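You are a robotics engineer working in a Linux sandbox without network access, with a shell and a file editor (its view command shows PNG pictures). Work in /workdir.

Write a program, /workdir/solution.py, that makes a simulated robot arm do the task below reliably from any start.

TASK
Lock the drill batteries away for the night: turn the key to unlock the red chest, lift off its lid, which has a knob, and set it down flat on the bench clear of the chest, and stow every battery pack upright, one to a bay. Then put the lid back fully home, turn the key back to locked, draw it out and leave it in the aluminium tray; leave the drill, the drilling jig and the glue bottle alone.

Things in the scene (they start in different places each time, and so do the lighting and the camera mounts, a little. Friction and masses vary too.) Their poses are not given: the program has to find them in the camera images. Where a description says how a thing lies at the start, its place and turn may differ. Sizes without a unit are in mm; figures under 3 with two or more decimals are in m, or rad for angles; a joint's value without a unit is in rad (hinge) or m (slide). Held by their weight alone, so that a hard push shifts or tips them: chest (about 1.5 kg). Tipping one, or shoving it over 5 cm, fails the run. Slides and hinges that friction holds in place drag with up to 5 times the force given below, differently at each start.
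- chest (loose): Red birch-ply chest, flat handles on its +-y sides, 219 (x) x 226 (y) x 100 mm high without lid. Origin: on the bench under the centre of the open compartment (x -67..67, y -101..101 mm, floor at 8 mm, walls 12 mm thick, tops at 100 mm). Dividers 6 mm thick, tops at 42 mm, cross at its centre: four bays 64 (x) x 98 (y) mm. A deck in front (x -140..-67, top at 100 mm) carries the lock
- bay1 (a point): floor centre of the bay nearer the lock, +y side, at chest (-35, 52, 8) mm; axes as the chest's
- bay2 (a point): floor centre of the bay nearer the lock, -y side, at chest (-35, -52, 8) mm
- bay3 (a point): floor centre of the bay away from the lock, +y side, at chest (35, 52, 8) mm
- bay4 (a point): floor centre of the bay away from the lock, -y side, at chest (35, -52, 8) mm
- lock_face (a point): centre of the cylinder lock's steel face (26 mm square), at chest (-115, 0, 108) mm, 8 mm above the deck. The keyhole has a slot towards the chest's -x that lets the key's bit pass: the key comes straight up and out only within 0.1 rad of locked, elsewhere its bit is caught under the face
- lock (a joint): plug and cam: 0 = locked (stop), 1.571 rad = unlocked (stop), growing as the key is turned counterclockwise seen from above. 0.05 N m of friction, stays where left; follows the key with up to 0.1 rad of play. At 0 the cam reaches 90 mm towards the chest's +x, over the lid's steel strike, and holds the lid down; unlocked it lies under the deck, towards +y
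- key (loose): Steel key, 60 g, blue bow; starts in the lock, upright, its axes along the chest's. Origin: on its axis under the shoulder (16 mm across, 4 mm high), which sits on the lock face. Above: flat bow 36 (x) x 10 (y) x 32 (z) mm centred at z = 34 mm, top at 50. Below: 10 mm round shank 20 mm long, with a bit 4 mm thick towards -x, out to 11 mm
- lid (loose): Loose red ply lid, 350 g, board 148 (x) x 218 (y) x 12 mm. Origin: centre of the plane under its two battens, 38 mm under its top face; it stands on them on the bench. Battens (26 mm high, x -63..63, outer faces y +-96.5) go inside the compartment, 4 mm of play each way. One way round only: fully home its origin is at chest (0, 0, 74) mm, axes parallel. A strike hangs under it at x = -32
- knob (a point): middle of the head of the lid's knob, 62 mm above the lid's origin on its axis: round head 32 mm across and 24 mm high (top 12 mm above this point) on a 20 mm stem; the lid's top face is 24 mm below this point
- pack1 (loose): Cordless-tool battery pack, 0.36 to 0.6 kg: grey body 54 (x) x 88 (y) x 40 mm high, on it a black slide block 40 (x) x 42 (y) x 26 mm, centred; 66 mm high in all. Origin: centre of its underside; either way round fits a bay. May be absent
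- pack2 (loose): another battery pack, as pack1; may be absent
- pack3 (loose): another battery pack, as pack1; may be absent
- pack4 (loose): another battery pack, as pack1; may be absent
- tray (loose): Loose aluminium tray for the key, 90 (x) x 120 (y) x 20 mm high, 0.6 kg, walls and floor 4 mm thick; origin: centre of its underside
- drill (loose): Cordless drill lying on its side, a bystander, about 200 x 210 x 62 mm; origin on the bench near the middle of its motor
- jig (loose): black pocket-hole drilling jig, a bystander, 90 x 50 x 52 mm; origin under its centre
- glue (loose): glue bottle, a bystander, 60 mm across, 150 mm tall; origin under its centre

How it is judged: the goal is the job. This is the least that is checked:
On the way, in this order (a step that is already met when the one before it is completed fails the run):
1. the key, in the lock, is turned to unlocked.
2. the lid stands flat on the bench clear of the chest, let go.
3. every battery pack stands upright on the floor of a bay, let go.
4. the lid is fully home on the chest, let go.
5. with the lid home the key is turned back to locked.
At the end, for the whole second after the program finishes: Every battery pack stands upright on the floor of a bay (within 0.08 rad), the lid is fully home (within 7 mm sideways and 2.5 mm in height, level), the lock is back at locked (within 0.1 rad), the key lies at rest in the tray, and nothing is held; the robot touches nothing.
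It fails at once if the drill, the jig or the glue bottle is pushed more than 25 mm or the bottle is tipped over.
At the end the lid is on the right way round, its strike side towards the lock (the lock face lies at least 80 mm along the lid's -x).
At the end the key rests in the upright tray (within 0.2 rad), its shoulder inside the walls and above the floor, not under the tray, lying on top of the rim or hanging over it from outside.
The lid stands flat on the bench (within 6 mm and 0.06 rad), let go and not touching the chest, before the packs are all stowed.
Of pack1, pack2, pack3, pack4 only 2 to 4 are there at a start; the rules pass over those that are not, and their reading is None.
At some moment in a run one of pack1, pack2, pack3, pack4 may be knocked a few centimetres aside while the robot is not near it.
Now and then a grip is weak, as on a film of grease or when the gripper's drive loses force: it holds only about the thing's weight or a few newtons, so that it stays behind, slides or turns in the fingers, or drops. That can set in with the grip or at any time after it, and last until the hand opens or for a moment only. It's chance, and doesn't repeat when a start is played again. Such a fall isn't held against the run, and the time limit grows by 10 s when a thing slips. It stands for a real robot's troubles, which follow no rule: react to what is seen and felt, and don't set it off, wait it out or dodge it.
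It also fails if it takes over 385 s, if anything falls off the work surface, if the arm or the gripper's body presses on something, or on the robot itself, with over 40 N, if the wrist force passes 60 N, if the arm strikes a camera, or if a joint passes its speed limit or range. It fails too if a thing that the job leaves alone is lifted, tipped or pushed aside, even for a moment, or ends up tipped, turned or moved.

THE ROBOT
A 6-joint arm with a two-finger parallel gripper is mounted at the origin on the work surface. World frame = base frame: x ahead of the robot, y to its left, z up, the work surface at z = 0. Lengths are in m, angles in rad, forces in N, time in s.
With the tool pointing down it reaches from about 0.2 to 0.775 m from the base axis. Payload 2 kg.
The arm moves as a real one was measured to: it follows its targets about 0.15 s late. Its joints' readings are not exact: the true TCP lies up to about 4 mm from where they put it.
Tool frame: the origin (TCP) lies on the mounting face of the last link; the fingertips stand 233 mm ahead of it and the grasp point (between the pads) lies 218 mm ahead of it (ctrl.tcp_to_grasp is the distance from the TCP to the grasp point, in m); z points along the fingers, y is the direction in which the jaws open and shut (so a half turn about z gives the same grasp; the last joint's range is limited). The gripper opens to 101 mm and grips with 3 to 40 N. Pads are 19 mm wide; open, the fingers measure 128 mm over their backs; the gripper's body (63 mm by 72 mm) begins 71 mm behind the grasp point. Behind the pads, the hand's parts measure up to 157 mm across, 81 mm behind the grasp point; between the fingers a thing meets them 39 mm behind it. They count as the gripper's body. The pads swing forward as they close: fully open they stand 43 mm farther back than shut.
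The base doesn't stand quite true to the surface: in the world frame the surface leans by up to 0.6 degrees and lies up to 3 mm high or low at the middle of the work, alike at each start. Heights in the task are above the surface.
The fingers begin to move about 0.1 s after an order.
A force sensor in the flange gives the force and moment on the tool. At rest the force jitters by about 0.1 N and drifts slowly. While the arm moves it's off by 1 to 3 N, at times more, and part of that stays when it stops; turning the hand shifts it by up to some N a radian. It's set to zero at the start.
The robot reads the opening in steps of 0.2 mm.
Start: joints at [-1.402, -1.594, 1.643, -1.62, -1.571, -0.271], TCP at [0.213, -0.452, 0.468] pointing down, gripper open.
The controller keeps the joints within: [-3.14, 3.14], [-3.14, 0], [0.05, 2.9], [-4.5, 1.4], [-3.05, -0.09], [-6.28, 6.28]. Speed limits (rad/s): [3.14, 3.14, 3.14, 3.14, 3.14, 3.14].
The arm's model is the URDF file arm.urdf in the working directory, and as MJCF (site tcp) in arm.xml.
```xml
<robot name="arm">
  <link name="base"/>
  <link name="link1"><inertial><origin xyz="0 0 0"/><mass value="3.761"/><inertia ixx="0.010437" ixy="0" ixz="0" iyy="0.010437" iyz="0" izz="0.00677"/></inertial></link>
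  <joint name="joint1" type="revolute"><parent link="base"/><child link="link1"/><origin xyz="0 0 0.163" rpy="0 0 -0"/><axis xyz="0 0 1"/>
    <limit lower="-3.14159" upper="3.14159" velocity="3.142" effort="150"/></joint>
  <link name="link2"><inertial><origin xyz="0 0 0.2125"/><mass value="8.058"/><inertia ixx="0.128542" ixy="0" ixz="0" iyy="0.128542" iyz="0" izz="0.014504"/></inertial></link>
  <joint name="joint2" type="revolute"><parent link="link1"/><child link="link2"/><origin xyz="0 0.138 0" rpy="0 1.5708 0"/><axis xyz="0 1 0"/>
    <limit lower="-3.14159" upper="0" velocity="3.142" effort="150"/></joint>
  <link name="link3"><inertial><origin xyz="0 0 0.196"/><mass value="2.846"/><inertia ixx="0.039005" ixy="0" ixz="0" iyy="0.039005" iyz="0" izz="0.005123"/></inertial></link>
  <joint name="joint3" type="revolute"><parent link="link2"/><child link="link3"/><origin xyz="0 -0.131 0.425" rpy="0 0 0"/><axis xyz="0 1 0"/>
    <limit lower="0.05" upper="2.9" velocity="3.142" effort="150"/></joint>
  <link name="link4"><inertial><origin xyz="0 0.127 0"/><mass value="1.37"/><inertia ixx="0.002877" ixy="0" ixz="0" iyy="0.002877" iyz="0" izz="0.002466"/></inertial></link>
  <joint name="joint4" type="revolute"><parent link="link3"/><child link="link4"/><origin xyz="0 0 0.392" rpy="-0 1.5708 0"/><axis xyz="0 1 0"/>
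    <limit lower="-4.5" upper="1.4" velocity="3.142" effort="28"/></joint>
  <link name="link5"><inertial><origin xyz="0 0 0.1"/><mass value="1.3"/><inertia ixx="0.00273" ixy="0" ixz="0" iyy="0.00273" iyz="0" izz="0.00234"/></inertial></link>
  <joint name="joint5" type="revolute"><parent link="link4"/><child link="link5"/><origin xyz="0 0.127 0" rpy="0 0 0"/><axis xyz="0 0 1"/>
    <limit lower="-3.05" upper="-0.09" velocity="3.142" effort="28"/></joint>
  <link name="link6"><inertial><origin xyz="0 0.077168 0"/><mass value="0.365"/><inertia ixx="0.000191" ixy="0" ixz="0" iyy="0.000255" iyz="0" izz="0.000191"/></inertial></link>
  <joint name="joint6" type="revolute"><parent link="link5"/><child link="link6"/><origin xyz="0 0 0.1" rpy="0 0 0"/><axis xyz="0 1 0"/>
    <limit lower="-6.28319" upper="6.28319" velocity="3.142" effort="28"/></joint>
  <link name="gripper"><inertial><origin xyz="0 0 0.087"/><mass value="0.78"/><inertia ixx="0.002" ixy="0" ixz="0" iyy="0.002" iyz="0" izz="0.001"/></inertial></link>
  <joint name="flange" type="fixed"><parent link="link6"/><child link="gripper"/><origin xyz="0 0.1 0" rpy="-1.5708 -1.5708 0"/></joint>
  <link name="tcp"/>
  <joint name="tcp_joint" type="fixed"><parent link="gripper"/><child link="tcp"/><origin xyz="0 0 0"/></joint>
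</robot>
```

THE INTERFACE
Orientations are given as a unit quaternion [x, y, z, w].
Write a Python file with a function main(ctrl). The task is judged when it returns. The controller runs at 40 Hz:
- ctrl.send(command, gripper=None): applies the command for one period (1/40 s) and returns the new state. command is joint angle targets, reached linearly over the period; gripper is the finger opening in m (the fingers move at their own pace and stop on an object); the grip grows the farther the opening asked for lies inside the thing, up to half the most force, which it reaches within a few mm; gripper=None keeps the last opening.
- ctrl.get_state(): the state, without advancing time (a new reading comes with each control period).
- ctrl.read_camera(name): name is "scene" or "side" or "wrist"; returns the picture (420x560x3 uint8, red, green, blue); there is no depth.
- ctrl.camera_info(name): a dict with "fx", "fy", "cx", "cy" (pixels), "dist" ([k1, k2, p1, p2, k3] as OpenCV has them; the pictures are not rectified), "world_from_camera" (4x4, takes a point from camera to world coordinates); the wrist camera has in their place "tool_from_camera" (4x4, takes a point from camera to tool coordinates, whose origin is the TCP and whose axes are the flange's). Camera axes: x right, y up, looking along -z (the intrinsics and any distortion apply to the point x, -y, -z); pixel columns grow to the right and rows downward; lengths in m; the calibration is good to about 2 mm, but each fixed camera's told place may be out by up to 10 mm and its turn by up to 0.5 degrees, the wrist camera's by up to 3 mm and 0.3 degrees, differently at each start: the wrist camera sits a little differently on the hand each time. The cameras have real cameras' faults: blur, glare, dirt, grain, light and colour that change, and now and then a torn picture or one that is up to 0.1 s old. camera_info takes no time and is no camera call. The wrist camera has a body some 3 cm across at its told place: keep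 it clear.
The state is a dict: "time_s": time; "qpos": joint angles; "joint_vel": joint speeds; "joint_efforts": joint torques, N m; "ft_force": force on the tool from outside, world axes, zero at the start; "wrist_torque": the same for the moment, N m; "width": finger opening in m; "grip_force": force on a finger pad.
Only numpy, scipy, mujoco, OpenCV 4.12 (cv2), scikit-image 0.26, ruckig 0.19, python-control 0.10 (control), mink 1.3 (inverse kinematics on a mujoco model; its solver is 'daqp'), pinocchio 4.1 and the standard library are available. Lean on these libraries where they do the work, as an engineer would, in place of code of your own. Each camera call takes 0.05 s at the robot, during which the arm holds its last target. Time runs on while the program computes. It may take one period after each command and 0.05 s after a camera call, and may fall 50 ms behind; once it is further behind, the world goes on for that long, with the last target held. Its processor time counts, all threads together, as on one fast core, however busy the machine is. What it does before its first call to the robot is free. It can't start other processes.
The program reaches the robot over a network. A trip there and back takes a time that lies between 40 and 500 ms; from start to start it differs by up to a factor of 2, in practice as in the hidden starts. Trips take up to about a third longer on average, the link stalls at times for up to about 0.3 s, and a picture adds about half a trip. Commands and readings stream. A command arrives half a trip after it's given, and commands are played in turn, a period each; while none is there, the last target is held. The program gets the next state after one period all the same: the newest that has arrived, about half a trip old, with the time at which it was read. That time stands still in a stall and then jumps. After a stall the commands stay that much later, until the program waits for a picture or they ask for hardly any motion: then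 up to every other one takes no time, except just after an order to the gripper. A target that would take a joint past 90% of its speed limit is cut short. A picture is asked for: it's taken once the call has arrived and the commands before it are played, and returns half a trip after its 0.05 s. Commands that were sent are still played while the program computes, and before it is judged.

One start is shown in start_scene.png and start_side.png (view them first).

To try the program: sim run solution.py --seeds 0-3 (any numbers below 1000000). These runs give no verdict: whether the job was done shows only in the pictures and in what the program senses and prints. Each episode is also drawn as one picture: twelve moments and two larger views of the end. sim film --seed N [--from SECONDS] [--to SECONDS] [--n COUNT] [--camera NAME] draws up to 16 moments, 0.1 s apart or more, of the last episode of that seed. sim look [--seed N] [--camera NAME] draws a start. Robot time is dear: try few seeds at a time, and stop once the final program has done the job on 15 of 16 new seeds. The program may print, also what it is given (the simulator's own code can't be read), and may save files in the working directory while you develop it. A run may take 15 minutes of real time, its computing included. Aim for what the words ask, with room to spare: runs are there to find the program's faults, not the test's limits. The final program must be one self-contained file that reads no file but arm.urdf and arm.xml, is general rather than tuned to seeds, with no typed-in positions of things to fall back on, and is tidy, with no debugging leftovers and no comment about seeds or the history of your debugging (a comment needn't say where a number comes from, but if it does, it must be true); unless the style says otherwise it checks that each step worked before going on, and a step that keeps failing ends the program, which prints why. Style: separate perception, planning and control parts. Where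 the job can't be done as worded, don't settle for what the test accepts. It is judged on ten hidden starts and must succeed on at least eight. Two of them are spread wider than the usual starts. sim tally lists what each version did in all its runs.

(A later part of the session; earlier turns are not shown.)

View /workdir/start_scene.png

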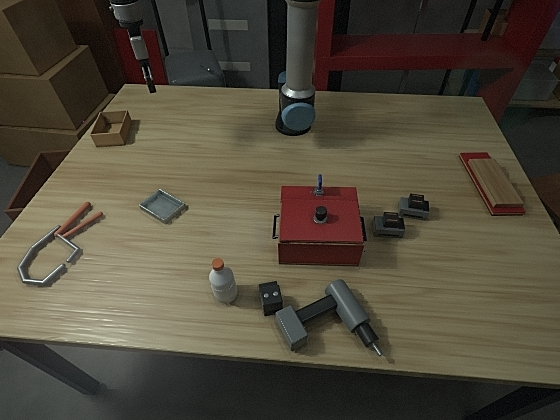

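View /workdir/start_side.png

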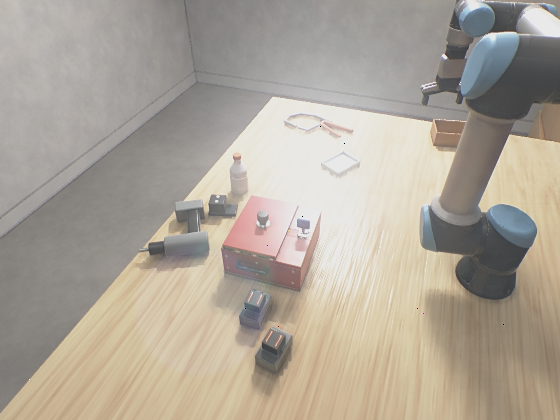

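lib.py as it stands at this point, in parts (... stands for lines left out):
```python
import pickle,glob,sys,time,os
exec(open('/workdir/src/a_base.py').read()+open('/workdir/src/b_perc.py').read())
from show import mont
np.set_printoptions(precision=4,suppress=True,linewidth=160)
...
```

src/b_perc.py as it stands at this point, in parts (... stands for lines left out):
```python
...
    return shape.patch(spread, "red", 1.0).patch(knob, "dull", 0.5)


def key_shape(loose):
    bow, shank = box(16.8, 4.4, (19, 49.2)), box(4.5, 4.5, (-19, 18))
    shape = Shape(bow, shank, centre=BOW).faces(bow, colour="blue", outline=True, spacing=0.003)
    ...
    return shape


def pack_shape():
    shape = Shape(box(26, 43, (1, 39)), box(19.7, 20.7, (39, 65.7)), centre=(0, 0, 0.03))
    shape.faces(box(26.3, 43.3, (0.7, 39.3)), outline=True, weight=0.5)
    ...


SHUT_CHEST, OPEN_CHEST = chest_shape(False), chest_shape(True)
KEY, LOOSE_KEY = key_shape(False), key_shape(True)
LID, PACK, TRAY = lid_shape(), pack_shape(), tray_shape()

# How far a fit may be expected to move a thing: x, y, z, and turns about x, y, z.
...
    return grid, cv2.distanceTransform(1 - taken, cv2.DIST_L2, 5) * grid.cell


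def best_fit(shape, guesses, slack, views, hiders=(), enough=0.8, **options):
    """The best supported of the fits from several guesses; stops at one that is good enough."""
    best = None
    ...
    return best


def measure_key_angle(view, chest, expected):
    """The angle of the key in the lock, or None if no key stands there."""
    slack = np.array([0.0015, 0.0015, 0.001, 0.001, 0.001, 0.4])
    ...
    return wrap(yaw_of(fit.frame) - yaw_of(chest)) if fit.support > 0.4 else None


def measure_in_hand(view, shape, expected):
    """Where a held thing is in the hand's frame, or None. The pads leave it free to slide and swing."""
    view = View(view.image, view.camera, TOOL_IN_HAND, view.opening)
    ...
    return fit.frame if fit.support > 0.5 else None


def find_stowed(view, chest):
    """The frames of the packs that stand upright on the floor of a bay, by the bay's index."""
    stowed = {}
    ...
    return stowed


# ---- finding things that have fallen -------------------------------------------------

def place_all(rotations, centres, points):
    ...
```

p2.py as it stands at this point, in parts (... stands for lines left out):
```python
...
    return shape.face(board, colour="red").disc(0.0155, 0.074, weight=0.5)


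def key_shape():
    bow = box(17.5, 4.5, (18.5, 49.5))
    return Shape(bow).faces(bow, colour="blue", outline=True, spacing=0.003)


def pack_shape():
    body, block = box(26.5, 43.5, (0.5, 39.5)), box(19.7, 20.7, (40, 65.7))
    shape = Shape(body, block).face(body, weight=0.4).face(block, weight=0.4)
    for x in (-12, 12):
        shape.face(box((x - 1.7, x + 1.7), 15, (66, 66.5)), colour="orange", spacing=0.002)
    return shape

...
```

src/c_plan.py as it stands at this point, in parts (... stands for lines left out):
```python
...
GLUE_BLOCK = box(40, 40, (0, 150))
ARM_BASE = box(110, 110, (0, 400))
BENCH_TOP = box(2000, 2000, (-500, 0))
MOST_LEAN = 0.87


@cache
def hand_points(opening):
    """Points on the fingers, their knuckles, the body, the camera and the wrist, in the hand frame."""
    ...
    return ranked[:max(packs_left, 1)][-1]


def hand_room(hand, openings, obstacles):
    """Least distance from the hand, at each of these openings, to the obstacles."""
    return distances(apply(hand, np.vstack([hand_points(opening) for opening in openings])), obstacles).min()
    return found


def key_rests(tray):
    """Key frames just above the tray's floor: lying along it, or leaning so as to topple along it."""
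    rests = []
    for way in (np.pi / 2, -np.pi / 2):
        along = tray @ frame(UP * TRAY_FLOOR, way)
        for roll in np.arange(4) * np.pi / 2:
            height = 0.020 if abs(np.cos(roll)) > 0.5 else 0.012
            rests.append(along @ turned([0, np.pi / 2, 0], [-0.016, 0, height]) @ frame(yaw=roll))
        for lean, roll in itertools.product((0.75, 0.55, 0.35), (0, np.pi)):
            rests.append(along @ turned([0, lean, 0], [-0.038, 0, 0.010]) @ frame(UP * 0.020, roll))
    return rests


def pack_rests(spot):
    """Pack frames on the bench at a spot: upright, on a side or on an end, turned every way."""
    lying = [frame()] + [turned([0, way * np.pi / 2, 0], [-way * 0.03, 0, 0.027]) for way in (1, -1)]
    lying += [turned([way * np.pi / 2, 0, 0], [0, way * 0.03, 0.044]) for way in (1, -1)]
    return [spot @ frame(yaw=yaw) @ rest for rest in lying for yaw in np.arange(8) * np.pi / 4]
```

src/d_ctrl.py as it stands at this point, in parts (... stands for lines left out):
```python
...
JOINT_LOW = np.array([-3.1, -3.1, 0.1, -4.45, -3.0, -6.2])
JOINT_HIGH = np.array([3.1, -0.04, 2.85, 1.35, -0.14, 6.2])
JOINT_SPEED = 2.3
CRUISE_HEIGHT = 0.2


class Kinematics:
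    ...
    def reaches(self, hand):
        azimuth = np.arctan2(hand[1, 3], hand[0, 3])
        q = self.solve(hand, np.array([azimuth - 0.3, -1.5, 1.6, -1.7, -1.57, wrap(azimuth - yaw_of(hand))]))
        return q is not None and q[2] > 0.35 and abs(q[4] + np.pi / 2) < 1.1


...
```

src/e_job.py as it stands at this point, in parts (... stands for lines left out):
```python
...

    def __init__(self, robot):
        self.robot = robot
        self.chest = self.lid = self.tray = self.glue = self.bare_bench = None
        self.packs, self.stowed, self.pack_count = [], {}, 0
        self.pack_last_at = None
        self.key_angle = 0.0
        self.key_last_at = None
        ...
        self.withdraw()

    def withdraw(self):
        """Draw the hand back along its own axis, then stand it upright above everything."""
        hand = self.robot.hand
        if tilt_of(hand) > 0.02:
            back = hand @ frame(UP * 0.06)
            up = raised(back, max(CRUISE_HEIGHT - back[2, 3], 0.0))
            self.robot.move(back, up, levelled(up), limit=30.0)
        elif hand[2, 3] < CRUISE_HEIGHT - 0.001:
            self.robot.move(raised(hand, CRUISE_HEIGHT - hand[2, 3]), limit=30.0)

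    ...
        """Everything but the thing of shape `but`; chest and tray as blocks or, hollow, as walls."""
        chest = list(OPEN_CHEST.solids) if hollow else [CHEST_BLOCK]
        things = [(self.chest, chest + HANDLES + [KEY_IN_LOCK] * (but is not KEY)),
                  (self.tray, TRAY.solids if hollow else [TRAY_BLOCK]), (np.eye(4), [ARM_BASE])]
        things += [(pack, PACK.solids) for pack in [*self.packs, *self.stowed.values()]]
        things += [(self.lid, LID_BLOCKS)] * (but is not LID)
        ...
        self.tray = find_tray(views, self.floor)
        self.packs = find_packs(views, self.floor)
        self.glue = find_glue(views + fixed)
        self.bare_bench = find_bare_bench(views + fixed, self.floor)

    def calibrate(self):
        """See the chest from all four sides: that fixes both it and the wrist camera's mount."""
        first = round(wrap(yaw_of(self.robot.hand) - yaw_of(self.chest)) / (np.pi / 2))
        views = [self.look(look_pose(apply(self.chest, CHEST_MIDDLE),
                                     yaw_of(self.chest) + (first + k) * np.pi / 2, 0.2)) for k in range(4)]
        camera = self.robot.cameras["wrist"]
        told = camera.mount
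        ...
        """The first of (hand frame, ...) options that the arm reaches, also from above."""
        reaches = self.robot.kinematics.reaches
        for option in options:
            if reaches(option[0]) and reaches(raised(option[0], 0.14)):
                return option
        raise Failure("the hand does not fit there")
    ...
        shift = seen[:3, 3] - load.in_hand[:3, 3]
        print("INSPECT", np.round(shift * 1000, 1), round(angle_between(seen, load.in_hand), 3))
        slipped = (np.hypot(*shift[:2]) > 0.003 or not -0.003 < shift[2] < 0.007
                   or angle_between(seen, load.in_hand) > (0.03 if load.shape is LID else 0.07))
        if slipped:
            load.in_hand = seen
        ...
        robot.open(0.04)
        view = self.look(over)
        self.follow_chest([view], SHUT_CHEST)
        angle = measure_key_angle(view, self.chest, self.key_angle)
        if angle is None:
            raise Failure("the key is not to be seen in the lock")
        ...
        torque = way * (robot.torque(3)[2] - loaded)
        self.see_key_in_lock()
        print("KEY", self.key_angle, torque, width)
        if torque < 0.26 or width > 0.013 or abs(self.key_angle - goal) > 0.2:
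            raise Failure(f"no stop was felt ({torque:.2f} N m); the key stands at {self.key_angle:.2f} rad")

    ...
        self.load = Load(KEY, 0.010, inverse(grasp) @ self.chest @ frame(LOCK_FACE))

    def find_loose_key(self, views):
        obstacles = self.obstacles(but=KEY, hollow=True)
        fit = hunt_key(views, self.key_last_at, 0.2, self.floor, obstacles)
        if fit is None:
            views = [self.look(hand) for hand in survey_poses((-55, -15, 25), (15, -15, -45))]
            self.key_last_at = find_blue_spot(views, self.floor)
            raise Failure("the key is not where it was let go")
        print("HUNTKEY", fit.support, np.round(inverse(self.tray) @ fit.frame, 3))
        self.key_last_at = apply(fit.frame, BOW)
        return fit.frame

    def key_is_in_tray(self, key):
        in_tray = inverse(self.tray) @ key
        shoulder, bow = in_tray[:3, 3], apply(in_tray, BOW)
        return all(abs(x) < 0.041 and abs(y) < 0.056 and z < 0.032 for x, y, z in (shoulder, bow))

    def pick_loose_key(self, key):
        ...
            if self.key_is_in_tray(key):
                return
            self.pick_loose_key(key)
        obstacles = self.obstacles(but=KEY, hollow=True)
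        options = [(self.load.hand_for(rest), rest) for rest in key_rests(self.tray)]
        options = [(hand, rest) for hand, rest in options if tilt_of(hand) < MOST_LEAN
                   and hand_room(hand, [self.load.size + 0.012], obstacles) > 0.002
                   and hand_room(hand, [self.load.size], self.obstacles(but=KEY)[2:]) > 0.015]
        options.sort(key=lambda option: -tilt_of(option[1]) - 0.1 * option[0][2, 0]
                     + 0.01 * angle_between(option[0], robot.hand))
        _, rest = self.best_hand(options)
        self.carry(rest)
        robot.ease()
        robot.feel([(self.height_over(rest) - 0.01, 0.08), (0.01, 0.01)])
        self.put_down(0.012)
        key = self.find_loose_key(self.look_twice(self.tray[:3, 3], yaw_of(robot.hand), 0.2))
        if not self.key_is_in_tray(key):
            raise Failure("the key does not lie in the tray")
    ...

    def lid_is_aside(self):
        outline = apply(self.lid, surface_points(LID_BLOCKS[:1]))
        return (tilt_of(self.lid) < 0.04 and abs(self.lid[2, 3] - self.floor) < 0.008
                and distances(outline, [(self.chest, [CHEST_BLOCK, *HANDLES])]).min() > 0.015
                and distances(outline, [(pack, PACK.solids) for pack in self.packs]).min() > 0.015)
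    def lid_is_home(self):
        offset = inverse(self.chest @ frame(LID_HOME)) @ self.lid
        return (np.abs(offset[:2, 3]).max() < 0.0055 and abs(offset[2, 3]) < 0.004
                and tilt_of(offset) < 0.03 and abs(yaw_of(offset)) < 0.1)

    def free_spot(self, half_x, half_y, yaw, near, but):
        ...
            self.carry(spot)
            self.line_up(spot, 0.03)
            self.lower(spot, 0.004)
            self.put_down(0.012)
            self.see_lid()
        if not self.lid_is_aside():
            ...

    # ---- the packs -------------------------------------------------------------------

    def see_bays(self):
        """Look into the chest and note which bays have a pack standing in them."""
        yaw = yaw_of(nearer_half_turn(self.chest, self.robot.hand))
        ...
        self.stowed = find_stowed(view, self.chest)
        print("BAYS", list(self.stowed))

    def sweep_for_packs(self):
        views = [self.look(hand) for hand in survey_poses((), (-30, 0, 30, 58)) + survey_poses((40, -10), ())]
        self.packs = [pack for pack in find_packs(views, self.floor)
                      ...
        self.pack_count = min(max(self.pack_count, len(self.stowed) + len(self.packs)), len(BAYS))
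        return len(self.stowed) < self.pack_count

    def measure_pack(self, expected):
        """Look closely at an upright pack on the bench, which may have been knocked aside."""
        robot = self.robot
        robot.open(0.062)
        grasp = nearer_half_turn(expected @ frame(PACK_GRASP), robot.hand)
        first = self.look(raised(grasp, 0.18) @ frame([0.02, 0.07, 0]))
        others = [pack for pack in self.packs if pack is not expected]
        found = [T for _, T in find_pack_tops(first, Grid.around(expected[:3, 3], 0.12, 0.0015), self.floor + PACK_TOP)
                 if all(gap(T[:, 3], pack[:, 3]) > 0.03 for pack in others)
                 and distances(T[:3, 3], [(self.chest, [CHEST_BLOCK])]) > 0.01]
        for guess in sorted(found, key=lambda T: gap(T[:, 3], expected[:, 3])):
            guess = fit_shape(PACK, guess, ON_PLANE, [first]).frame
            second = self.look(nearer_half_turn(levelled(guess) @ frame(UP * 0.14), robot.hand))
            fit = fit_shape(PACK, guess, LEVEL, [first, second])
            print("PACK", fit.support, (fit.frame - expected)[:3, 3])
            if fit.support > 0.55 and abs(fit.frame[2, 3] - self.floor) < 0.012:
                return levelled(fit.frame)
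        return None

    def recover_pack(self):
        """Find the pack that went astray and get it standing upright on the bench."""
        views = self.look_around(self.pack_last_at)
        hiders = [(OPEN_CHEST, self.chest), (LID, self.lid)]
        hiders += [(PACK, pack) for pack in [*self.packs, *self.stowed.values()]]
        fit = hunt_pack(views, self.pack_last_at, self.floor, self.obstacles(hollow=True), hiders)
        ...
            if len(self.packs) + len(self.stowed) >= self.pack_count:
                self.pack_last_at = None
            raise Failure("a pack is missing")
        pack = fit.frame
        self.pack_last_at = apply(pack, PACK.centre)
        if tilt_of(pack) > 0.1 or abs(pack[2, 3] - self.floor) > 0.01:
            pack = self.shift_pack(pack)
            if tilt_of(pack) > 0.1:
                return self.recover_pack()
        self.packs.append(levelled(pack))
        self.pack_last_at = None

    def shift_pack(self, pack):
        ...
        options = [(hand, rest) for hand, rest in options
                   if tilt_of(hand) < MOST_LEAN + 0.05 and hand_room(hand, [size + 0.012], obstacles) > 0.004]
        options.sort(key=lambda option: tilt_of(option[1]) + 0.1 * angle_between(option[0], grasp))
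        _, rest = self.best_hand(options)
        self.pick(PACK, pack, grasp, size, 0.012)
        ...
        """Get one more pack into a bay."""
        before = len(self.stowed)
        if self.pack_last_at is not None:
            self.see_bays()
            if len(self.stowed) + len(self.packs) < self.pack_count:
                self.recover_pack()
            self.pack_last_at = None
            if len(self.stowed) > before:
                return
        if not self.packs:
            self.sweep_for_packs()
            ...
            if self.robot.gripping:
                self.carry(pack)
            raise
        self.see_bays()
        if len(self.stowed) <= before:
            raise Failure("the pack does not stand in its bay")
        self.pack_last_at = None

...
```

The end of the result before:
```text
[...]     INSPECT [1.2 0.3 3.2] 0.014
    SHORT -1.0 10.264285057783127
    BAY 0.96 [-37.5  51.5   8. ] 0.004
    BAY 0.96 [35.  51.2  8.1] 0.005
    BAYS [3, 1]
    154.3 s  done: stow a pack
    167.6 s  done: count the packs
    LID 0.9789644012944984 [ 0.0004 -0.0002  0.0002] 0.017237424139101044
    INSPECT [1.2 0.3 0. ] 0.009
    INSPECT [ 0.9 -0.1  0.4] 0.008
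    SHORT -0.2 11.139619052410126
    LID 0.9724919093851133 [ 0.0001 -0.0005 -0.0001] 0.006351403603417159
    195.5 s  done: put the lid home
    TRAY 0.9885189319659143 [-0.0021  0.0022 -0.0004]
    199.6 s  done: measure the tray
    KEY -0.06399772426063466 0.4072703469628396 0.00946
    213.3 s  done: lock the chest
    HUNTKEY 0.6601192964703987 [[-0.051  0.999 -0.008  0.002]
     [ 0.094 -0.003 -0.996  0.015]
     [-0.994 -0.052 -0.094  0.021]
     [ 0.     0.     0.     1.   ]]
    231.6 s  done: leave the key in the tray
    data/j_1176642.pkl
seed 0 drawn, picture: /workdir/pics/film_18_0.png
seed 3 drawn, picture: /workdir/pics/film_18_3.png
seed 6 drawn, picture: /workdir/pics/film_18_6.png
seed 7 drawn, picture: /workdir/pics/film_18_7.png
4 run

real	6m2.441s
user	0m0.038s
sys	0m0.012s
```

```bash
cd /workdir; python - <<'E'
from lib import *
I=[]
for f,ts,rng in (('data/j_1205408.pkl',(48.9,59.9,70.2,131,133.9),(38,47)),('data/j_1176642.pkl',(79,81.9),None),('data/j_1202431.pkl',(43.8,),(35,42))):
    r,V,T=loadj(f); tr=r['tr']; T=np.array(T); print(r['mount'][:3,3])
    for t in ts: I.append(V[np.argmin(abs(T-t))].image)
    if rng:
        for row in tr[(tr[:,0]>rng[0])&(tr[:,0]<rng[1])][::12]: print(row[:9].round(4),row[14].round(2))
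    I.append(V[-1].image)
r,V,T=loadj('data/j_1192016.pkl'); I.append(V[-1].image)
mont(I,4)
E
```

View /workdir/m.png

```text
[ 0.0817 -0.0138  0.0607]
[38.0167 -2.7092  0.0697  0.2067  0.0018  0.063  -0.0576  0.04    0.    ] -0.25
[38.2833 -2.2242 -0.1034  0.3965 -0.0168  0.0702 -0.0545  0.04    0.    ] -0.25
[38.6167 -3.2039 -0.696   0.8366 -0.0263  0.0856 -0.0687  0.04    0.    ] -0.25
[38.875  -2.8222 -0.0022  0.5984 -0.0162  0.0922 -0.0866  0.04    0.    ] -0.26
[39.2083 -3.1022 -0.4934  0.9386 -0.0285  0.0867 -0.066   0.04    0.    ] -0.26
[39.525  -3.2839 -0.1529  0.6297 -0.0224  0.097  -0.0802  0.04    0.    ] -0.26
[39.8083 -3.4102 -0.6856  0.4247 -0.0213  0.1158 -0.0722  0.04    0.    ] -0.26
[40.0667 -3.516  -0.3841  0.6047 -0.0334  0.0978 -0.0771  0.04    0.    ] -0.26
[40.4167 -3.4932 -0.4333  0.6565 -0.0206  0.1116 -0.0966  0.0202  0.    ] -0.26
[40.7167 -3.5394 -0.3845  1.9618 -0.0471  0.1647 -0.076   0.0095 19.1828] -0.26
[40.9583 -3.2379 -0.3155  1.9654 -0.0325  0.1623 -0.0581  0.0095 19.1828] -0.26
[41.3167 -3.4827 -0.6034  1.9094 -0.0253  0.154  -0.0863  0.0095 19.1829] -0.26
[41.575  -3.7062 -0.6161  1.8245 -0.0314  0.1223 -0.0879  0.0095 19.1837] -0.26
[41.8917 -3.2835 -0.0516  1.9326  0.191   0.1288 -0.101   0.0095 19.2095] -0.31
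[42.1833 -3.4232  3.1874  3.4378  1.4753  0.2782 -0.1396  0.0095 19.2229] -0.4
[42.5083 -4.4474  1.9364  2.7322  1.0358  0.4478 -0.3087  0.0095 19.4347] -0.58
[42.775  -5.1368  2.0637  4.3203  1.1321  0.8194 -0.3561  0.0095 19.5685] -0.77
[43.1167 -8.3532  1.1893  6.5099  1.1372  1.5056 -0.3853  0.0095 19.8134] -1.06
[43.3833 -3.9994 -1.4087  0.0506  0.2928  0.4856 -0.2602  0.0123  4.6661] -1.29
[43.5917 -7.1444 -1.6354  3.3377  0.4448  1.3581 -0.3961  0.011  18.6865] -1.48
[43.95   -8.371  -3.6811  4.2835  0.1816  1.6713 -0.4106  0.011  18.7016] -1.76
[44.3167 -8.2428 -4.538   3.8206 -0.0767  1.7864 -0.4122  0.011  18.5382] -1.96
[44.5667 -8.0888 -4.5629  4.5695 -0.2486  1.7841 -0.4162  0.011  18.381 ] -2.06
[44.8167 -7.0496 -5.3587  4.4476 -0.3429  1.7882 -0.4007  0.011  18.2438] -2.13
[45.225  -7.2966 -5.4971  4.632  -0.3756  1.7633 -0.3863  0.011  18.1508] -2.16
[45.525  -7.1557 -5.1021  4.7619 -0.3911  1.7612 -0.3897  0.011  18.1396] -2.16
[45.8    -7.2177 -5.2397  4.5713 -0.3849  1.751  -0.3923  0.011  18.1394] -2.16
[46.1167 -7.0467 -5.3343  4.5002 -0.372   1.7716 -0.3968  0.011  18.1395] -2.16
[46.4    -7.2994 -5.3227  4.703  -0.3851  1.7462 -0.399   0.011  18.1393] -2.16
[46.7167 -2.5462 -4.5842  0.2144 -0.1307  0.0428 -0.1883  0.0181  0.    ] -2.16
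[ 0.0819 -0.0124  0.0598]
[ 0.0844 -0.0133  0.0604]
[35.0083  2.4166 -8.3849 -0.13   -0.2679 -0.09    0.0583  0.04    0.    ] -2.96
[35.3417  2.2234 -8.3528  0.3237 -0.2803 -0.0845  0.0621  0.04    0.    ] -2.96
[35.6417  2.5623 -8.3919  0.2024 -0.2777 -0.1025  0.0578  0.0297  0.    ] -2.96
[35.925   1.8373 -8.2017  1.4314 -0.2124 -0.0473  0.061   0.0095 19.1712] -2.96
[36.2167  2.0789 -8.3082  1.0673 -0.2434 -0.1178  0.0614  0.0097  9.7098] -2.96
[36.5333  2.6958 -8.3439  0.7444 -0.2575 -0.1156  0.0569  0.0097  9.7114] -2.96
[36.8333  2.1938 -8.2866  1.1859 -0.2712 -0.1183  0.058   0.0097  9.7083] -2.98
[37.1333  2.4429 -8.4947  0.7864 -0.2766 -0.0986  0.0534  0.0097  9.7153] -3.04
[37.4     3.2    -5.2535  0.7964  0.6871 -0.1321 -0.0115  0.0097  9.5116] -3.15
[37.725   3.6176 -5.0196  0.3706  0.6359 -0.1498 -0.149   0.0118  9.7277] -3.34
[38.0083  3.092  -2.3428  0.8251  0.9081  0.048  -0.159   0.0123  9.712 ] -3.56
[38.325   3.2348 -0.9355  1.2814  1.0616  0.3916 -0.183   0.0127  9.7133] -3.83
[38.6167  0.6217 -0.0217  0.8109  1.0733  0.7706 -0.1965  0.0129  9.7127] -4.09
[38.9333 -0.0702  1.1322  1.0409  0.9867  1.1439 -0.1835  0.0131  9.7108] -4.36
[39.2167 -2.3696  1.3675  1.0312  0.7665  1.3673 -0.187   0.0131  9.6447] -4.54
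[39.525  -2.5585  1.0544  1.0706  0.5881  1.543  -0.187   0.0131  9.5431] -4.7
[39.8    -3.5489  0.6281  0.6719  0.4356  1.6011 -0.1929  0.0131  9.4157] -4.8
[40.125  -3.5515  0.7451  0.7116  0.3779  1.6626 -0.1787  0.0131  9.3197] -4.86
[40.4333 -3.2839  0.484   1.1422  0.3229  1.6317 -0.1736  0.0131  9.2544] -4.87
[40.675  -3.4241  0.7113  0.8122  0.3417  1.6269 -0.1861  0.0131  9.2493] -4.87
[41.0167 -3.1799  0.6249  1.168   0.3205  1.6145 -0.1817  0.0131  9.2489] -4.87
[41.3083 -3.1736  0.7721  0.9515  0.3307  1.619  -0.1898  0.0131  9.2485] -4.87
[41.6083 -3.2023  0.7501  1.136   0.334   1.6186 -0.1822  0.0131  9.2482] -4.87
[41.9167  1.6014 -0.634   0.2659 -0.0042 -0.085  -0.0067  0.0224  0.    ] -4.87
```

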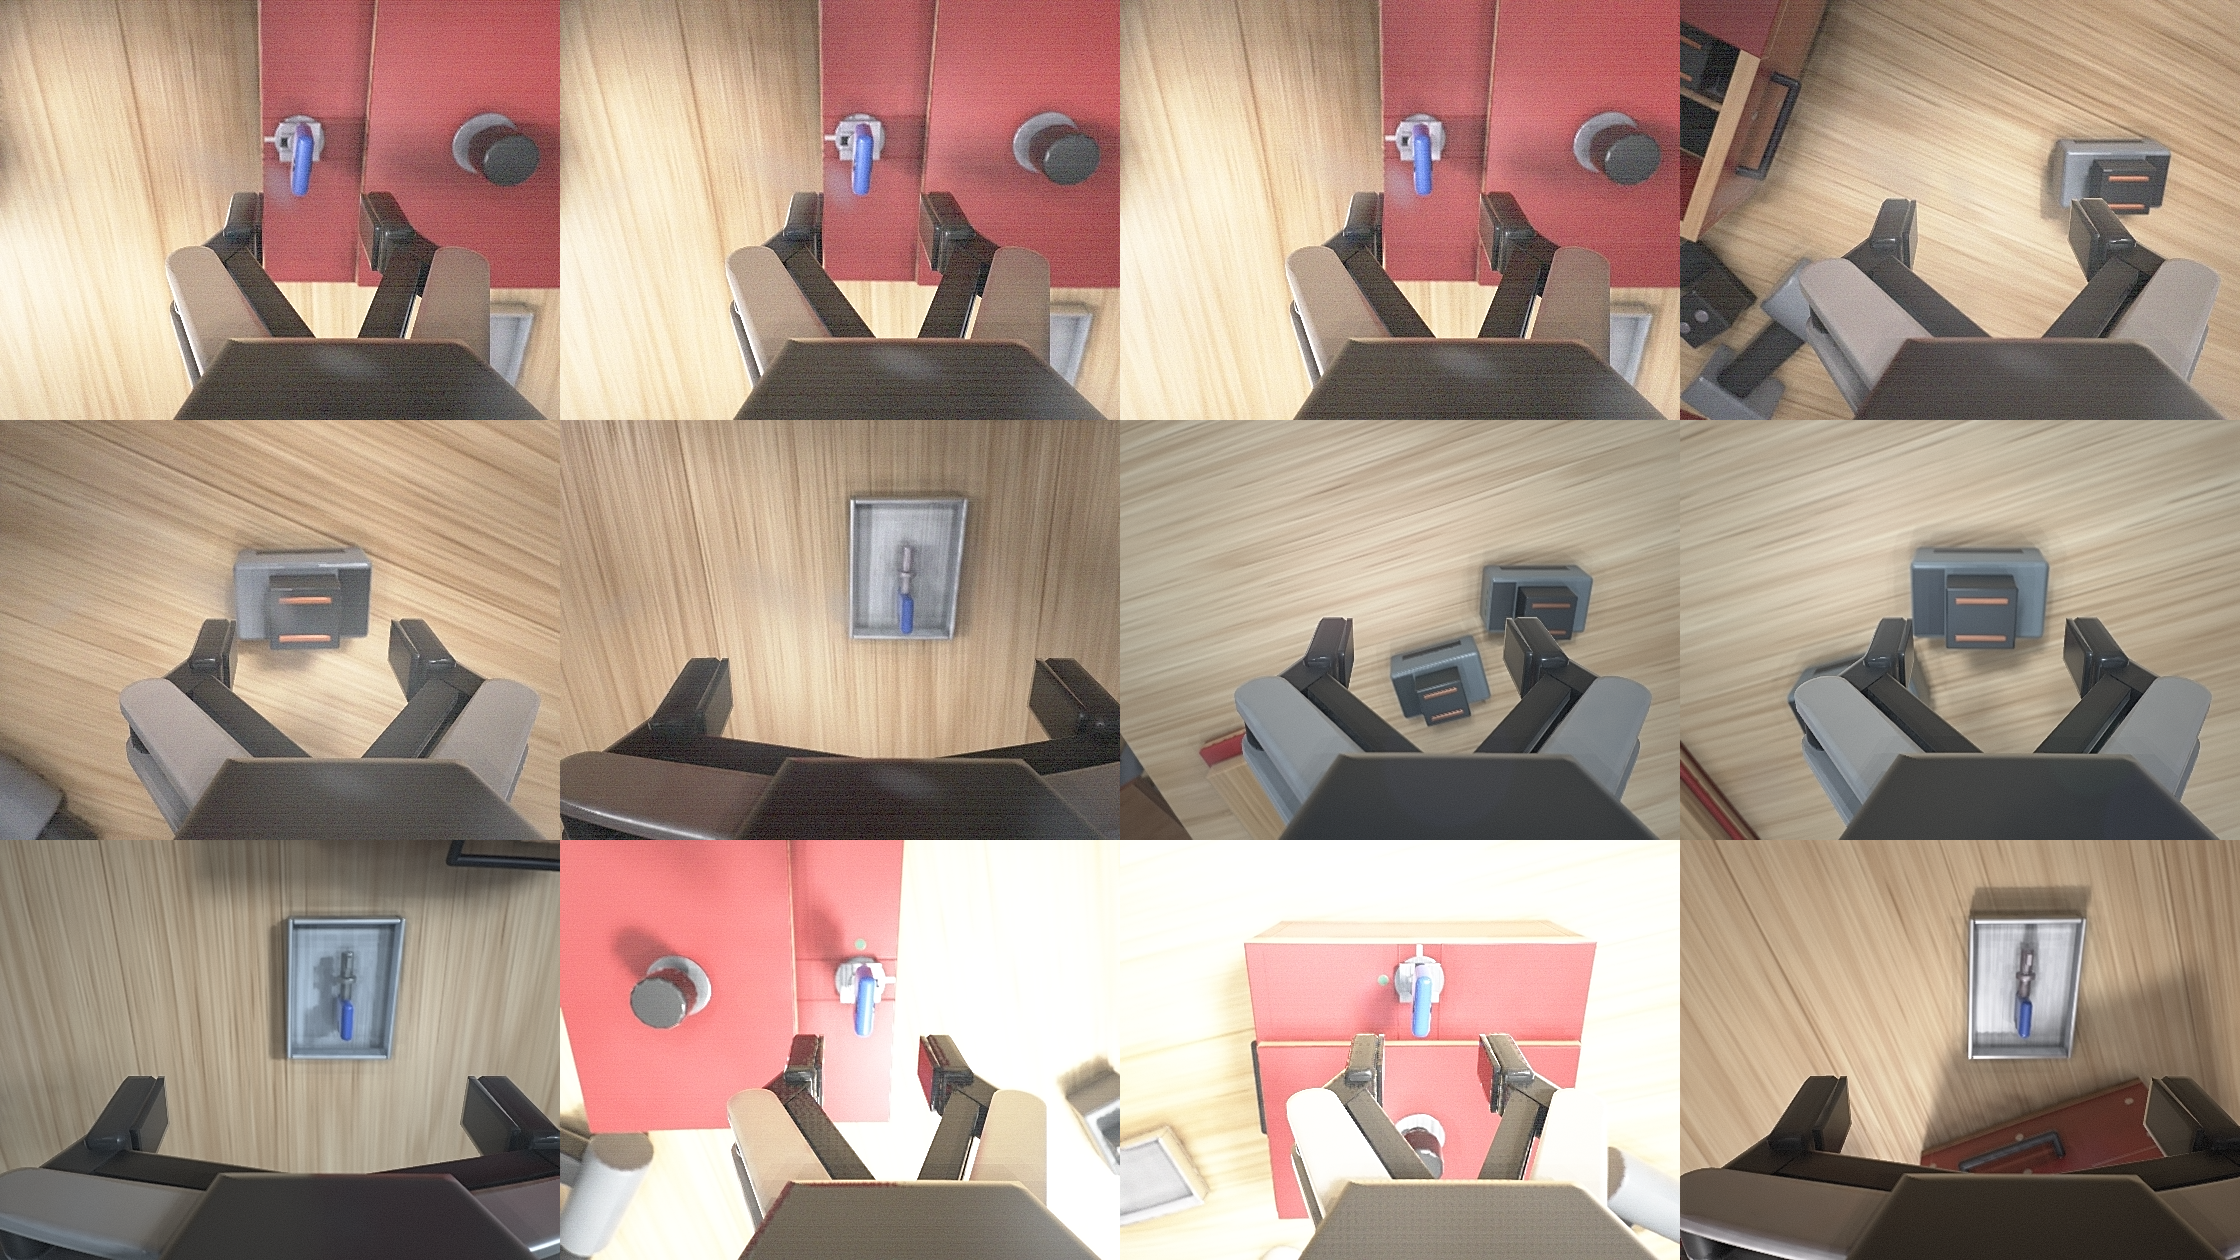

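```bash
cd /workdir; cat > ed.py <<'E'
class Ed:
    def __init__(s,f): s.f='/workdir/src/'+f; s.t=open(s.f).read()
    def sub(s,a,b):
        assert a in s.t, a
        s.t=s.t.replace(a,b); s.save(); return s
    def cut(s,a,b,new):
        i=s.t.index(a); j=s.t.index(b,i); s.t=s.t[:i]+new+s.t[j:]; s.save(); return s
    def save(s): open(s.f,'w').write(s.t)
E
python - <<'E'
from ed import Ed
p=Ed('b_perc.py')
p.cut('def measure_key_angle','def measure_in_hand','''def measure_key_angle(view, chest):
    """The angle at which the bow's outline best covers the blue, or None if no key is in the lock."""
    angles, matches = np.arange(-0.3, UNLOCKED + 0.3, 0.02), []
    col, row = view.project(apply(chest, LOCK_FACE + BOW))[0].astype(int) - 70
    blue = cv2.getRectSubPix(view.cues["blue"], (141, 141), (col + 70.0, row + 70.0))
    for angle in angles:
        uv = view.project(apply(chest @ frame(LOCK_FACE, angle), corners(KEY.solids[0])))[0] - [col, row]
        outline = np.zeros(blue.shape, np.uint8)
        cv2.fillConvexPoly(outline, cv2.convexHull((16 * uv).astype(np.int32)), 1, shift=4)
        matches.append((blue * outline).sum() / np.sqrt((blue ** 2).sum() * outline.sum() + 1e-6))
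    return angles[np.argmax(matches)] if max(matches) > 0.55 else None


''')
p.cut('def key_shape','def pack_shape','''def key_shape():
    bow, shank = box(16.8, 4.4, (19, 49.2)), box(4.5, 4.5, (-19, 18))
    shape = Shape(bow, shank, centre=BOW).faces(bow, colour="blue", outline=True, spacing=0.003)
    shape.faces(shank, outline=True, weight=0.5, spacing=0.003)
    shape.patch([(x, 0, z) for x in (-0.013, 0, 0.013) for z in (0.023, 0.045)], "blue", 1.0)
    shape.patch([(0, 0, z) for z in (-0.015, -0.006, 0.002, 0.01)], "dull", 0.3)
    return shape.patch([(0, 0, z) for z in (-0.015, -0.006, 0.002)], "blue", -0.5)


''')
p.sub('KEY, LOOSE_KEY = key_shape(False), key_shape(True)\nLID, PACK, TRAY = lid_shape(), pack_shape(), tray_shape()','LID, KEY, PACK, TRAY = lid_shape(), key_shape(), pack_shape(), tray_shape()').sub('LOOSE_KEY','KEY')
p.sub('def best_fit(','''def find_clutter(bare_bench, known):
    """Boxes, as high as the drill, over whatever else than the known things is on the bench."""
    grid, free = bare_bench
    taken = grid.xy[(free == 0) & (np.linalg.norm(grid.xy, axis=2) < 0.9)]
    taken = taken[distances(np.column_stack([taken, np.full(len(taken), 0.01)]), known) > 0.035]
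    tiles = np.floor(taken / 0.05) @ [1000, 1]
    groups = [taken[tiles == tile] for tile in np.unique(tiles)]
    return [np.array([[*group.min(0) - 0.005, 0], [*group.max(0) + 0.005, 0.065]])
            for group in groups if len(group) > 5]


def best_fit(''')
c=Ed('c_plan.py')
c.cut('def key_rests','def pack_rests','''def key_rests(tray):
    """Key frames just above the tray's floor: lying along it, or leaning so as to topple along it.

    The bow is never square on edge, where it could stay balanced."""
    rolls = (0.55, -0.55, np.pi + 0.55, np.pi - 0.55)
    rests = []
    for way in (np.pi / 2, -np.pi / 2):
        along = tray @ frame(UP * TRAY_FLOOR, way)
        for roll, height in [(roll, 0.022) for roll in rolls] + [(np.pi / 2, 0.012), (-np.pi / 2, 0.012)]:
            rests.append(along @ turned([0, np.pi / 2, 0], [-0.016, 0, height]) @ frame(yaw=roll))
        for lean, roll in itertools.product((0.75, 0.55, 0.35), rolls):
            rests.append(along @ turned([0, lean, 0], [-0.036, 0, 0.010]) @ frame(UP * 0.020, roll))
    return rests


''')
c.sub('def hand_room(','''def retreat(hand):
    """Waypoints that draw the hand back along its own axis and stand it upright above everything."""
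    back = hand @ frame(UP * 0.05)
    up = raised(back, max(CRUISE_HEIGHT - back[2, 3], 0.0))
    return [back, between(up, levelled(up), 0.3), levelled(up)]


def hand_room(''').sub('MOST_LEAN = 0.87\n','\nMOST_LEAN = 0.87\nCRUISE_HEIGHT = 0.2\n')
d=Ed('d_ctrl.py').sub('CRUISE_HEIGHT = 0.2\n','').sub('q[2] > 0.35','q[2] > 0.5')
j=Ed('e_job.py')
j.cut('        """Draw the hand back along its own axis, then','        elif hand[2, 3]','''        hand = self.robot.hand
        if tilt_of(hand) > 0.02:
            self.robot.move(*retreat(hand), limit=30.0)
''')
j.sub('''            if reaches(option[0]) and reaches(raised(option[0], 0.14)):''','''            if all(reaches(hand) for hand in [option[0], raised(option[0], 0.12), *retreat(option[0])]):''')
j.sub('''self.bare_bench = None
''','''self.bare_bench = None
        self.clutter = []
''')
j.sub('''(np.eye(4), [ARM_BASE])]''','''(np.eye(4), [ARM_BASE, *self.clutter])]''')
j.sub('''        self.bare_bench = find_bare_bench(views + fixed, self.floor)
''','''        self.bare_bench = find_bare_bench(views + fixed, self.floor)
        self.clutter = []
        self.clutter = find_clutter(self.bare_bench, self.obstacles())
''')
j.sub('''np.pi / 2, 0.2)) for k in range(4)]''','''np.pi / 2, height))
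                 for k, height in enumerate((0.22, 0.14, 0.22, 0.14))]''')
j.sub('measure_key_angle(view, self.chest, self.key_angle)','measure_key_angle(view, self.chest)').sub('abs(self.key_angle - goal) > 0.2:','abs(self.key_angle - goal) > 0.25:')
j.sub('(0.03 if load.shape is LID else 0.07)','(0.045 if load.shape is LID else 0.07)')
j.sub('abs(self.lid[2, 3] - self.floor) < 0.008','abs(self.lid[2, 3] - self.floor) < 0.012').sub('tilt_of(offset) < 0.03','tilt_of(offset) < 0.045').sub('tilt_of(self.lid) < 0.04 ','tilt_of(self.lid) < 0.045 ')
j.sub('''return all(abs(x) < 0.041 and abs(y) < 0.056 and z < 0.032 for x, y, z in (shoulder, bow))''','''return all(abs(x) < 0.041 and abs(y) < 0.056 and z < TRAY_TOP for x, y, z in (shoulder, bow))''')
j.cut('        obstacles = self.obstacles(but=KEY, hollow=True)\n        options = [(self.load','        _, rest = self.best','''        obstacles = self.obstacles(but=KEY, hollow=True)
        bystanders = self.obstacles(but=KEY)[2:]
        opening = min(self.load.size + 0.026, 0.048)
        options = [(self.load.hand_for(rest), rest) for rest in key_rests(self.tray)]
        options = [(hand, rest) for hand, rest in options if tilt_of(hand) < MOST_LEAN
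                   and hand_room(hand, [opening], obstacles) > 0.003 and hand_room(hand, [opening], bystanders) > 0.015]
        options.sort(key=lambda option: -tilt_of(option[1]) - 0.1 * option[0][2, 0]
                     + 0.01 * angle_between(option[0], robot.hand))
''').sub('''        self.put_down(0.012)
        key =''','''        self.put_down(opening - self.load.size)
        key =''')
j.cut('    def see_bays','    def sweep_for','''    def see_bays(self, expected=0):
        """Look into the chest and note the packs that stand in its bays; from two sides if need be."""
        yaw = yaw_of(nearer_half_turn(self.chest, self.robot.hand))
        self.withdraw()
        self.robot.open(FULL_OPENING)
        for side in (0, np.pi):
            view = self.look(look_pose(apply(self.chest, [-0.01, 0, CHEST_TOP]), yaw + side, 0.17))
            self.follow_chest([view], OPEN_CHEST)
            self.stowed.update(find_stowed(view, self.chest))
            if len(self.stowed) >= expected:
                break

''')
j.cut('    def measure_pack','    def recover_pack','''    def measure_pack(self, expected):
        """Look closely at an upright pack on the bench, which may have been knocked aside."""
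        others = [pack for pack in self.packs if pack is not expected]
        for _ in range(3):
            views = self.look_twice(apply(expected, UP * PACK_TOP), yaw_of(expected), 0.15)
            grid = Grid.around(expected[:3, 3], 0.13, 0.0015)
            tops = [top for view in views for _, top in find_pack_tops(view, grid, self.floor + PACK_TOP)
                    if all(gap(top[:, 3], pack[:, 3]) > 0.03 for pack in others)
                    and distances(top[:3, 3], [(self.chest, [CHEST_BLOCK])]) > 0.01]
            tops.sort(key=lambda top: gap(top[:, 3], expected[:, 3]))
            fit = best_fit(PACK, tops, LEVEL, views, enough=0.7)
            if fit is None:
                break
            print("PACK", fit.support, (fit.frame - expected)[:3, 3])
            centred = gap(fit.frame[:, 3], expected[:, 3]) < 0.03
            expected = levelled(fit.frame)
            if centred and fit.support > 0.6 and abs(expected[2, 3] - self.floor) < 0.013:
                return expected
            if centred:
                break
        return None

''')
j.sub('''        pack = fit.frame
        self.pack_last_at = apply(pack, PACK.centre)
        if tilt_of(pack) > 0.1 or abs(pack[2, 3] - self.floor) > 0.01:
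            pack = self.shift_pack(pack)
            if tilt_of(pack) > 0.1:
                return self.recover_pack()
        self.packs.append(levelled(pack))
''','''        pack, bay = fit.frame, bay_of(fit.frame, self.chest)
        self.pack_last_at = apply(pack, PACK.centre)
        if bay is not None:
            self.stowed[bay] = pack
        elif tilt_of(pack) < 0.1 and abs(pack[2, 3] - self.floor) < 0.013:
            self.packs.append(levelled(pack))
        else:
            pack = self.shift_pack(pack)
            if tilt_of(pack) > 0.1:
                return self.recover_pack()
            self.packs.append(levelled(pack))
''')
j.sub('''        self.see_bays()
        if len(self.stowed) <= before:''','''        self.see_bays(before + 1)
        if len(self.stowed) <= before:''')
j.sub('''            self.see_bays()
            if len(self.stowed) + len(self.packs) < self.pack_count:
                self.recover_pack()
''','''            if len(self.stowed) + len(self.packs) < self.pack_count:
                self.see_bays()
            if len(self.stowed) + len(self.packs) < self.pack_count:
                self.recover_pack()
''')
p.cut('def find_stowed','# ---- finding things that have fallen','''def bay_of(pack, chest):
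    """The index of the bay on whose floor the pack stands upright, or None."""
    local = inverse(chest) @ pack
    if tilt_of(local) < 0.06 and abs(wrap(yaw_of(local), np.pi)) < 0.2:
        for k, bay in enumerate(BAYS):
            if np.abs(local[:3, 3] - bay).max() < 0.0075:
                return k
    return None


def find_stowed(view, chest):
    """The frames of the packs that stand in the bays, by the bay's index."""
    slack = np.array([0.005, 0.005, 0.001, 0.02, 0.02, 0.1])
    tops = find_pack_tops(view, Grid.around(chest[:3, 3], 0.13, 0.0015), chest[2, 3] + BAYS[0][2] + PACK_TOP)
    fits = [fit_shape(PACK, top, slack, [view], [(OPEN_CHEST, chest)], reaches=(5, 4, 3, 2)) for _, top in tops]
    found = [(bay_of(fit.frame, chest), fit.frame) for fit in fits if fit.support > 0.7]
    return {bay: pack for bay, pack in found if bay is not None}


''')
E
cat > t5.py <<'E'
from lib import *
for f in sorted(glob.glob('data/j_*.pkl')):
    r,V,T=loadj(f); tr=r['tr']; print(f)
    print('  key',[ (lambda a: None if a is None else round(a,2))(measure_key_angle(v,r['know'][min(i+1,len(V)-1)]['chest'])) for i,v in enumerate(V) if v.opening and abs(v.opening-.04)<.0009])
    out=[]
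    for view in V[2:9]:
        eye, axis = view.frame[:3, 3], view.frame[:3, 2]
        grid = Grid.around(eye - axis * eye[2] / axis[2], 0.62 * eye[2], 0.002)
        for s, guess in find_pack_tops(view, grid,  PACK_TOP):
            x=fit_shape(PACK, guess, ON_PLANE, [view], reaches=(4, 3, 2)); out.append((*(x.frame[:2,3]*100).round().astype(int).tolist(),round(s,2),round(float(x.support),2),x.points))
    print('  ',sorted(out))
    w=tr[(tr[:,8]>.3)&(tr[:,7]-tr[:,-1]>.004)&(tr[:,8]<14)]; print('  weak',[(round(x[0],1),round(x[7]*1e3),round(x[8],1)) for x in w[::10].tolist()])
E
python t5.py
```

```text
data/j_1176642.pkl
  key [np.float64(-0.02), np.float64(1.5), np.float64(1.52), np.float64(-0.08)]
   [(46, 50, 0.89, 0.92, 157), (54, -29, 0.52, 0.42, 158), (55, -58, 0.54, 0.41, 166), (57, 42, 0.8, 0.9, 166), (57, 42, 0.82, 0.93, 157), (58, -19, 0.51, 0.34, 158)]
  weak []
data/j_1188327.pkl
  key [np.float64(0.0), np.float64(1.52), np.float64(1.56), np.float64(-0.12), np.float64(-0.14)]
   [(38, 23, 0.84, 0.94, 166), (38, 23, 0.87, 0.95, 157), (39, 35, 0.81, 0.91, 166), (39, 35, 0.85, 0.94, 157), (55, -55, 0.51, 0.29, 148), (56, 37, 0.9, 0.92, 144), (56, 37, 0.93, 0.96, 157), (63, 27, 0.78, 0.95, 158), (63, 27, 0.85, 0.89, 157), (63, 27, 0.86, 0.89, 157)]
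  weak [(126.2, 42, 1.4)]
data/j_1192016.pkl
  key [np.float64(0.02), np.float64(1.54), np.float64(1.54), np.float64(-0.1)]
   [(50, 47, 0.88, 0.94, 157), (51, -60, 0.51, 0.36, 156), (55, -55, 0.54, 0.32, 166), (66, 29, 0.73, 0.89, 157), (66, 29, 0.85, 0.88, 157)]
  weak [(106.6, 42, 0.8)]
data/j_1202431.pkl
  key [np.float64(0.06), np.float64(1.54), np.float64(1.54), np.float64(1.56), np.float64(1.56), np.float64(-0.02)]
   [(36, 32, 0.93, 0.99, 148), (37, 32, 0.87, 0.94, 158), (45, 46, 0.96, 0.96, 157), (45, 47, 0.89, 0.98, 156), (58, 34, 0.9, 0.91, 157), (58, 34, 0.92, 0.92, 157)]
  weak [(36.0, 10, 12.7), (36.2, 10, 9.7), (36.5, 10, 9.7), (36.8, 10, 9.7), (37.0, 10, 9.7), (37.3, 10, 9.6), (37.5, 10, 10.5), (37.7, 12, 9.7), (38.0, 12, 9.7), (38.3, 13, 9.7), (38.5, 13, 9.7), (38.7, 13, 9.7), (39.0, 13, 9.7), (39.2, 13, 9.6), (39.5, 13, 9.6), (39.7, 13, 9.5), (40.0, 13, 9.4), (40.2, 13, 9.3), (40.5, 13, 9.3), (40.7, 13, 9.2), (41.0, 13, 9.2), (41.2, 13, 9.2), (59.9, 32, 1.2)]
data/j_1205408.pkl
  key [np.float64(0.04), np.float64(1.5), np.float64(1.5), np.float64(1.54), np.float64(1.52), np.float64(1.62), np.float64(1.6), np.float64(-0.02), np.float64(-0.04), np.float64(-0.04)]
   [(47, 32, 0.87, 0.82, 152), (47, 32, 0.94, 0.87, 157), (47, 32, 0.95, 0.94, 158), (54, -57, 0.51, 0.34, 166), (59, 33, 0.87, 0.93, 157), (59, 33, 0.92, 0.94, 158)]
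  weak [(40.5, 10, 7.6), (237.0, 10, 12.7), (237.2, 10, 12.7), (237.5, 10, 12.7), (237.7, 10, 12.7), (238.0, 10, 12.6), (238.3, 10, 12.6), (238.5, 10, 12.4), (238.8, 10, 12.7), (239.0, 11, 12.7), (239.3, 11, 12.7), (239.5, 11, 12.6), (239.8, 11, 12.7), (240.0, 11, 12.7), (240.3, 11, 12.7), (240.6, 11, 12.7), (240.8, 11, 12.6), (241.0, 11, 12.5), (241.3, 11, 12.4), (241.5, 11, 12.4), (241.8, 11, 12.4), (242.0, 11, 12.4), (242.3, 11, 12.3)]
```

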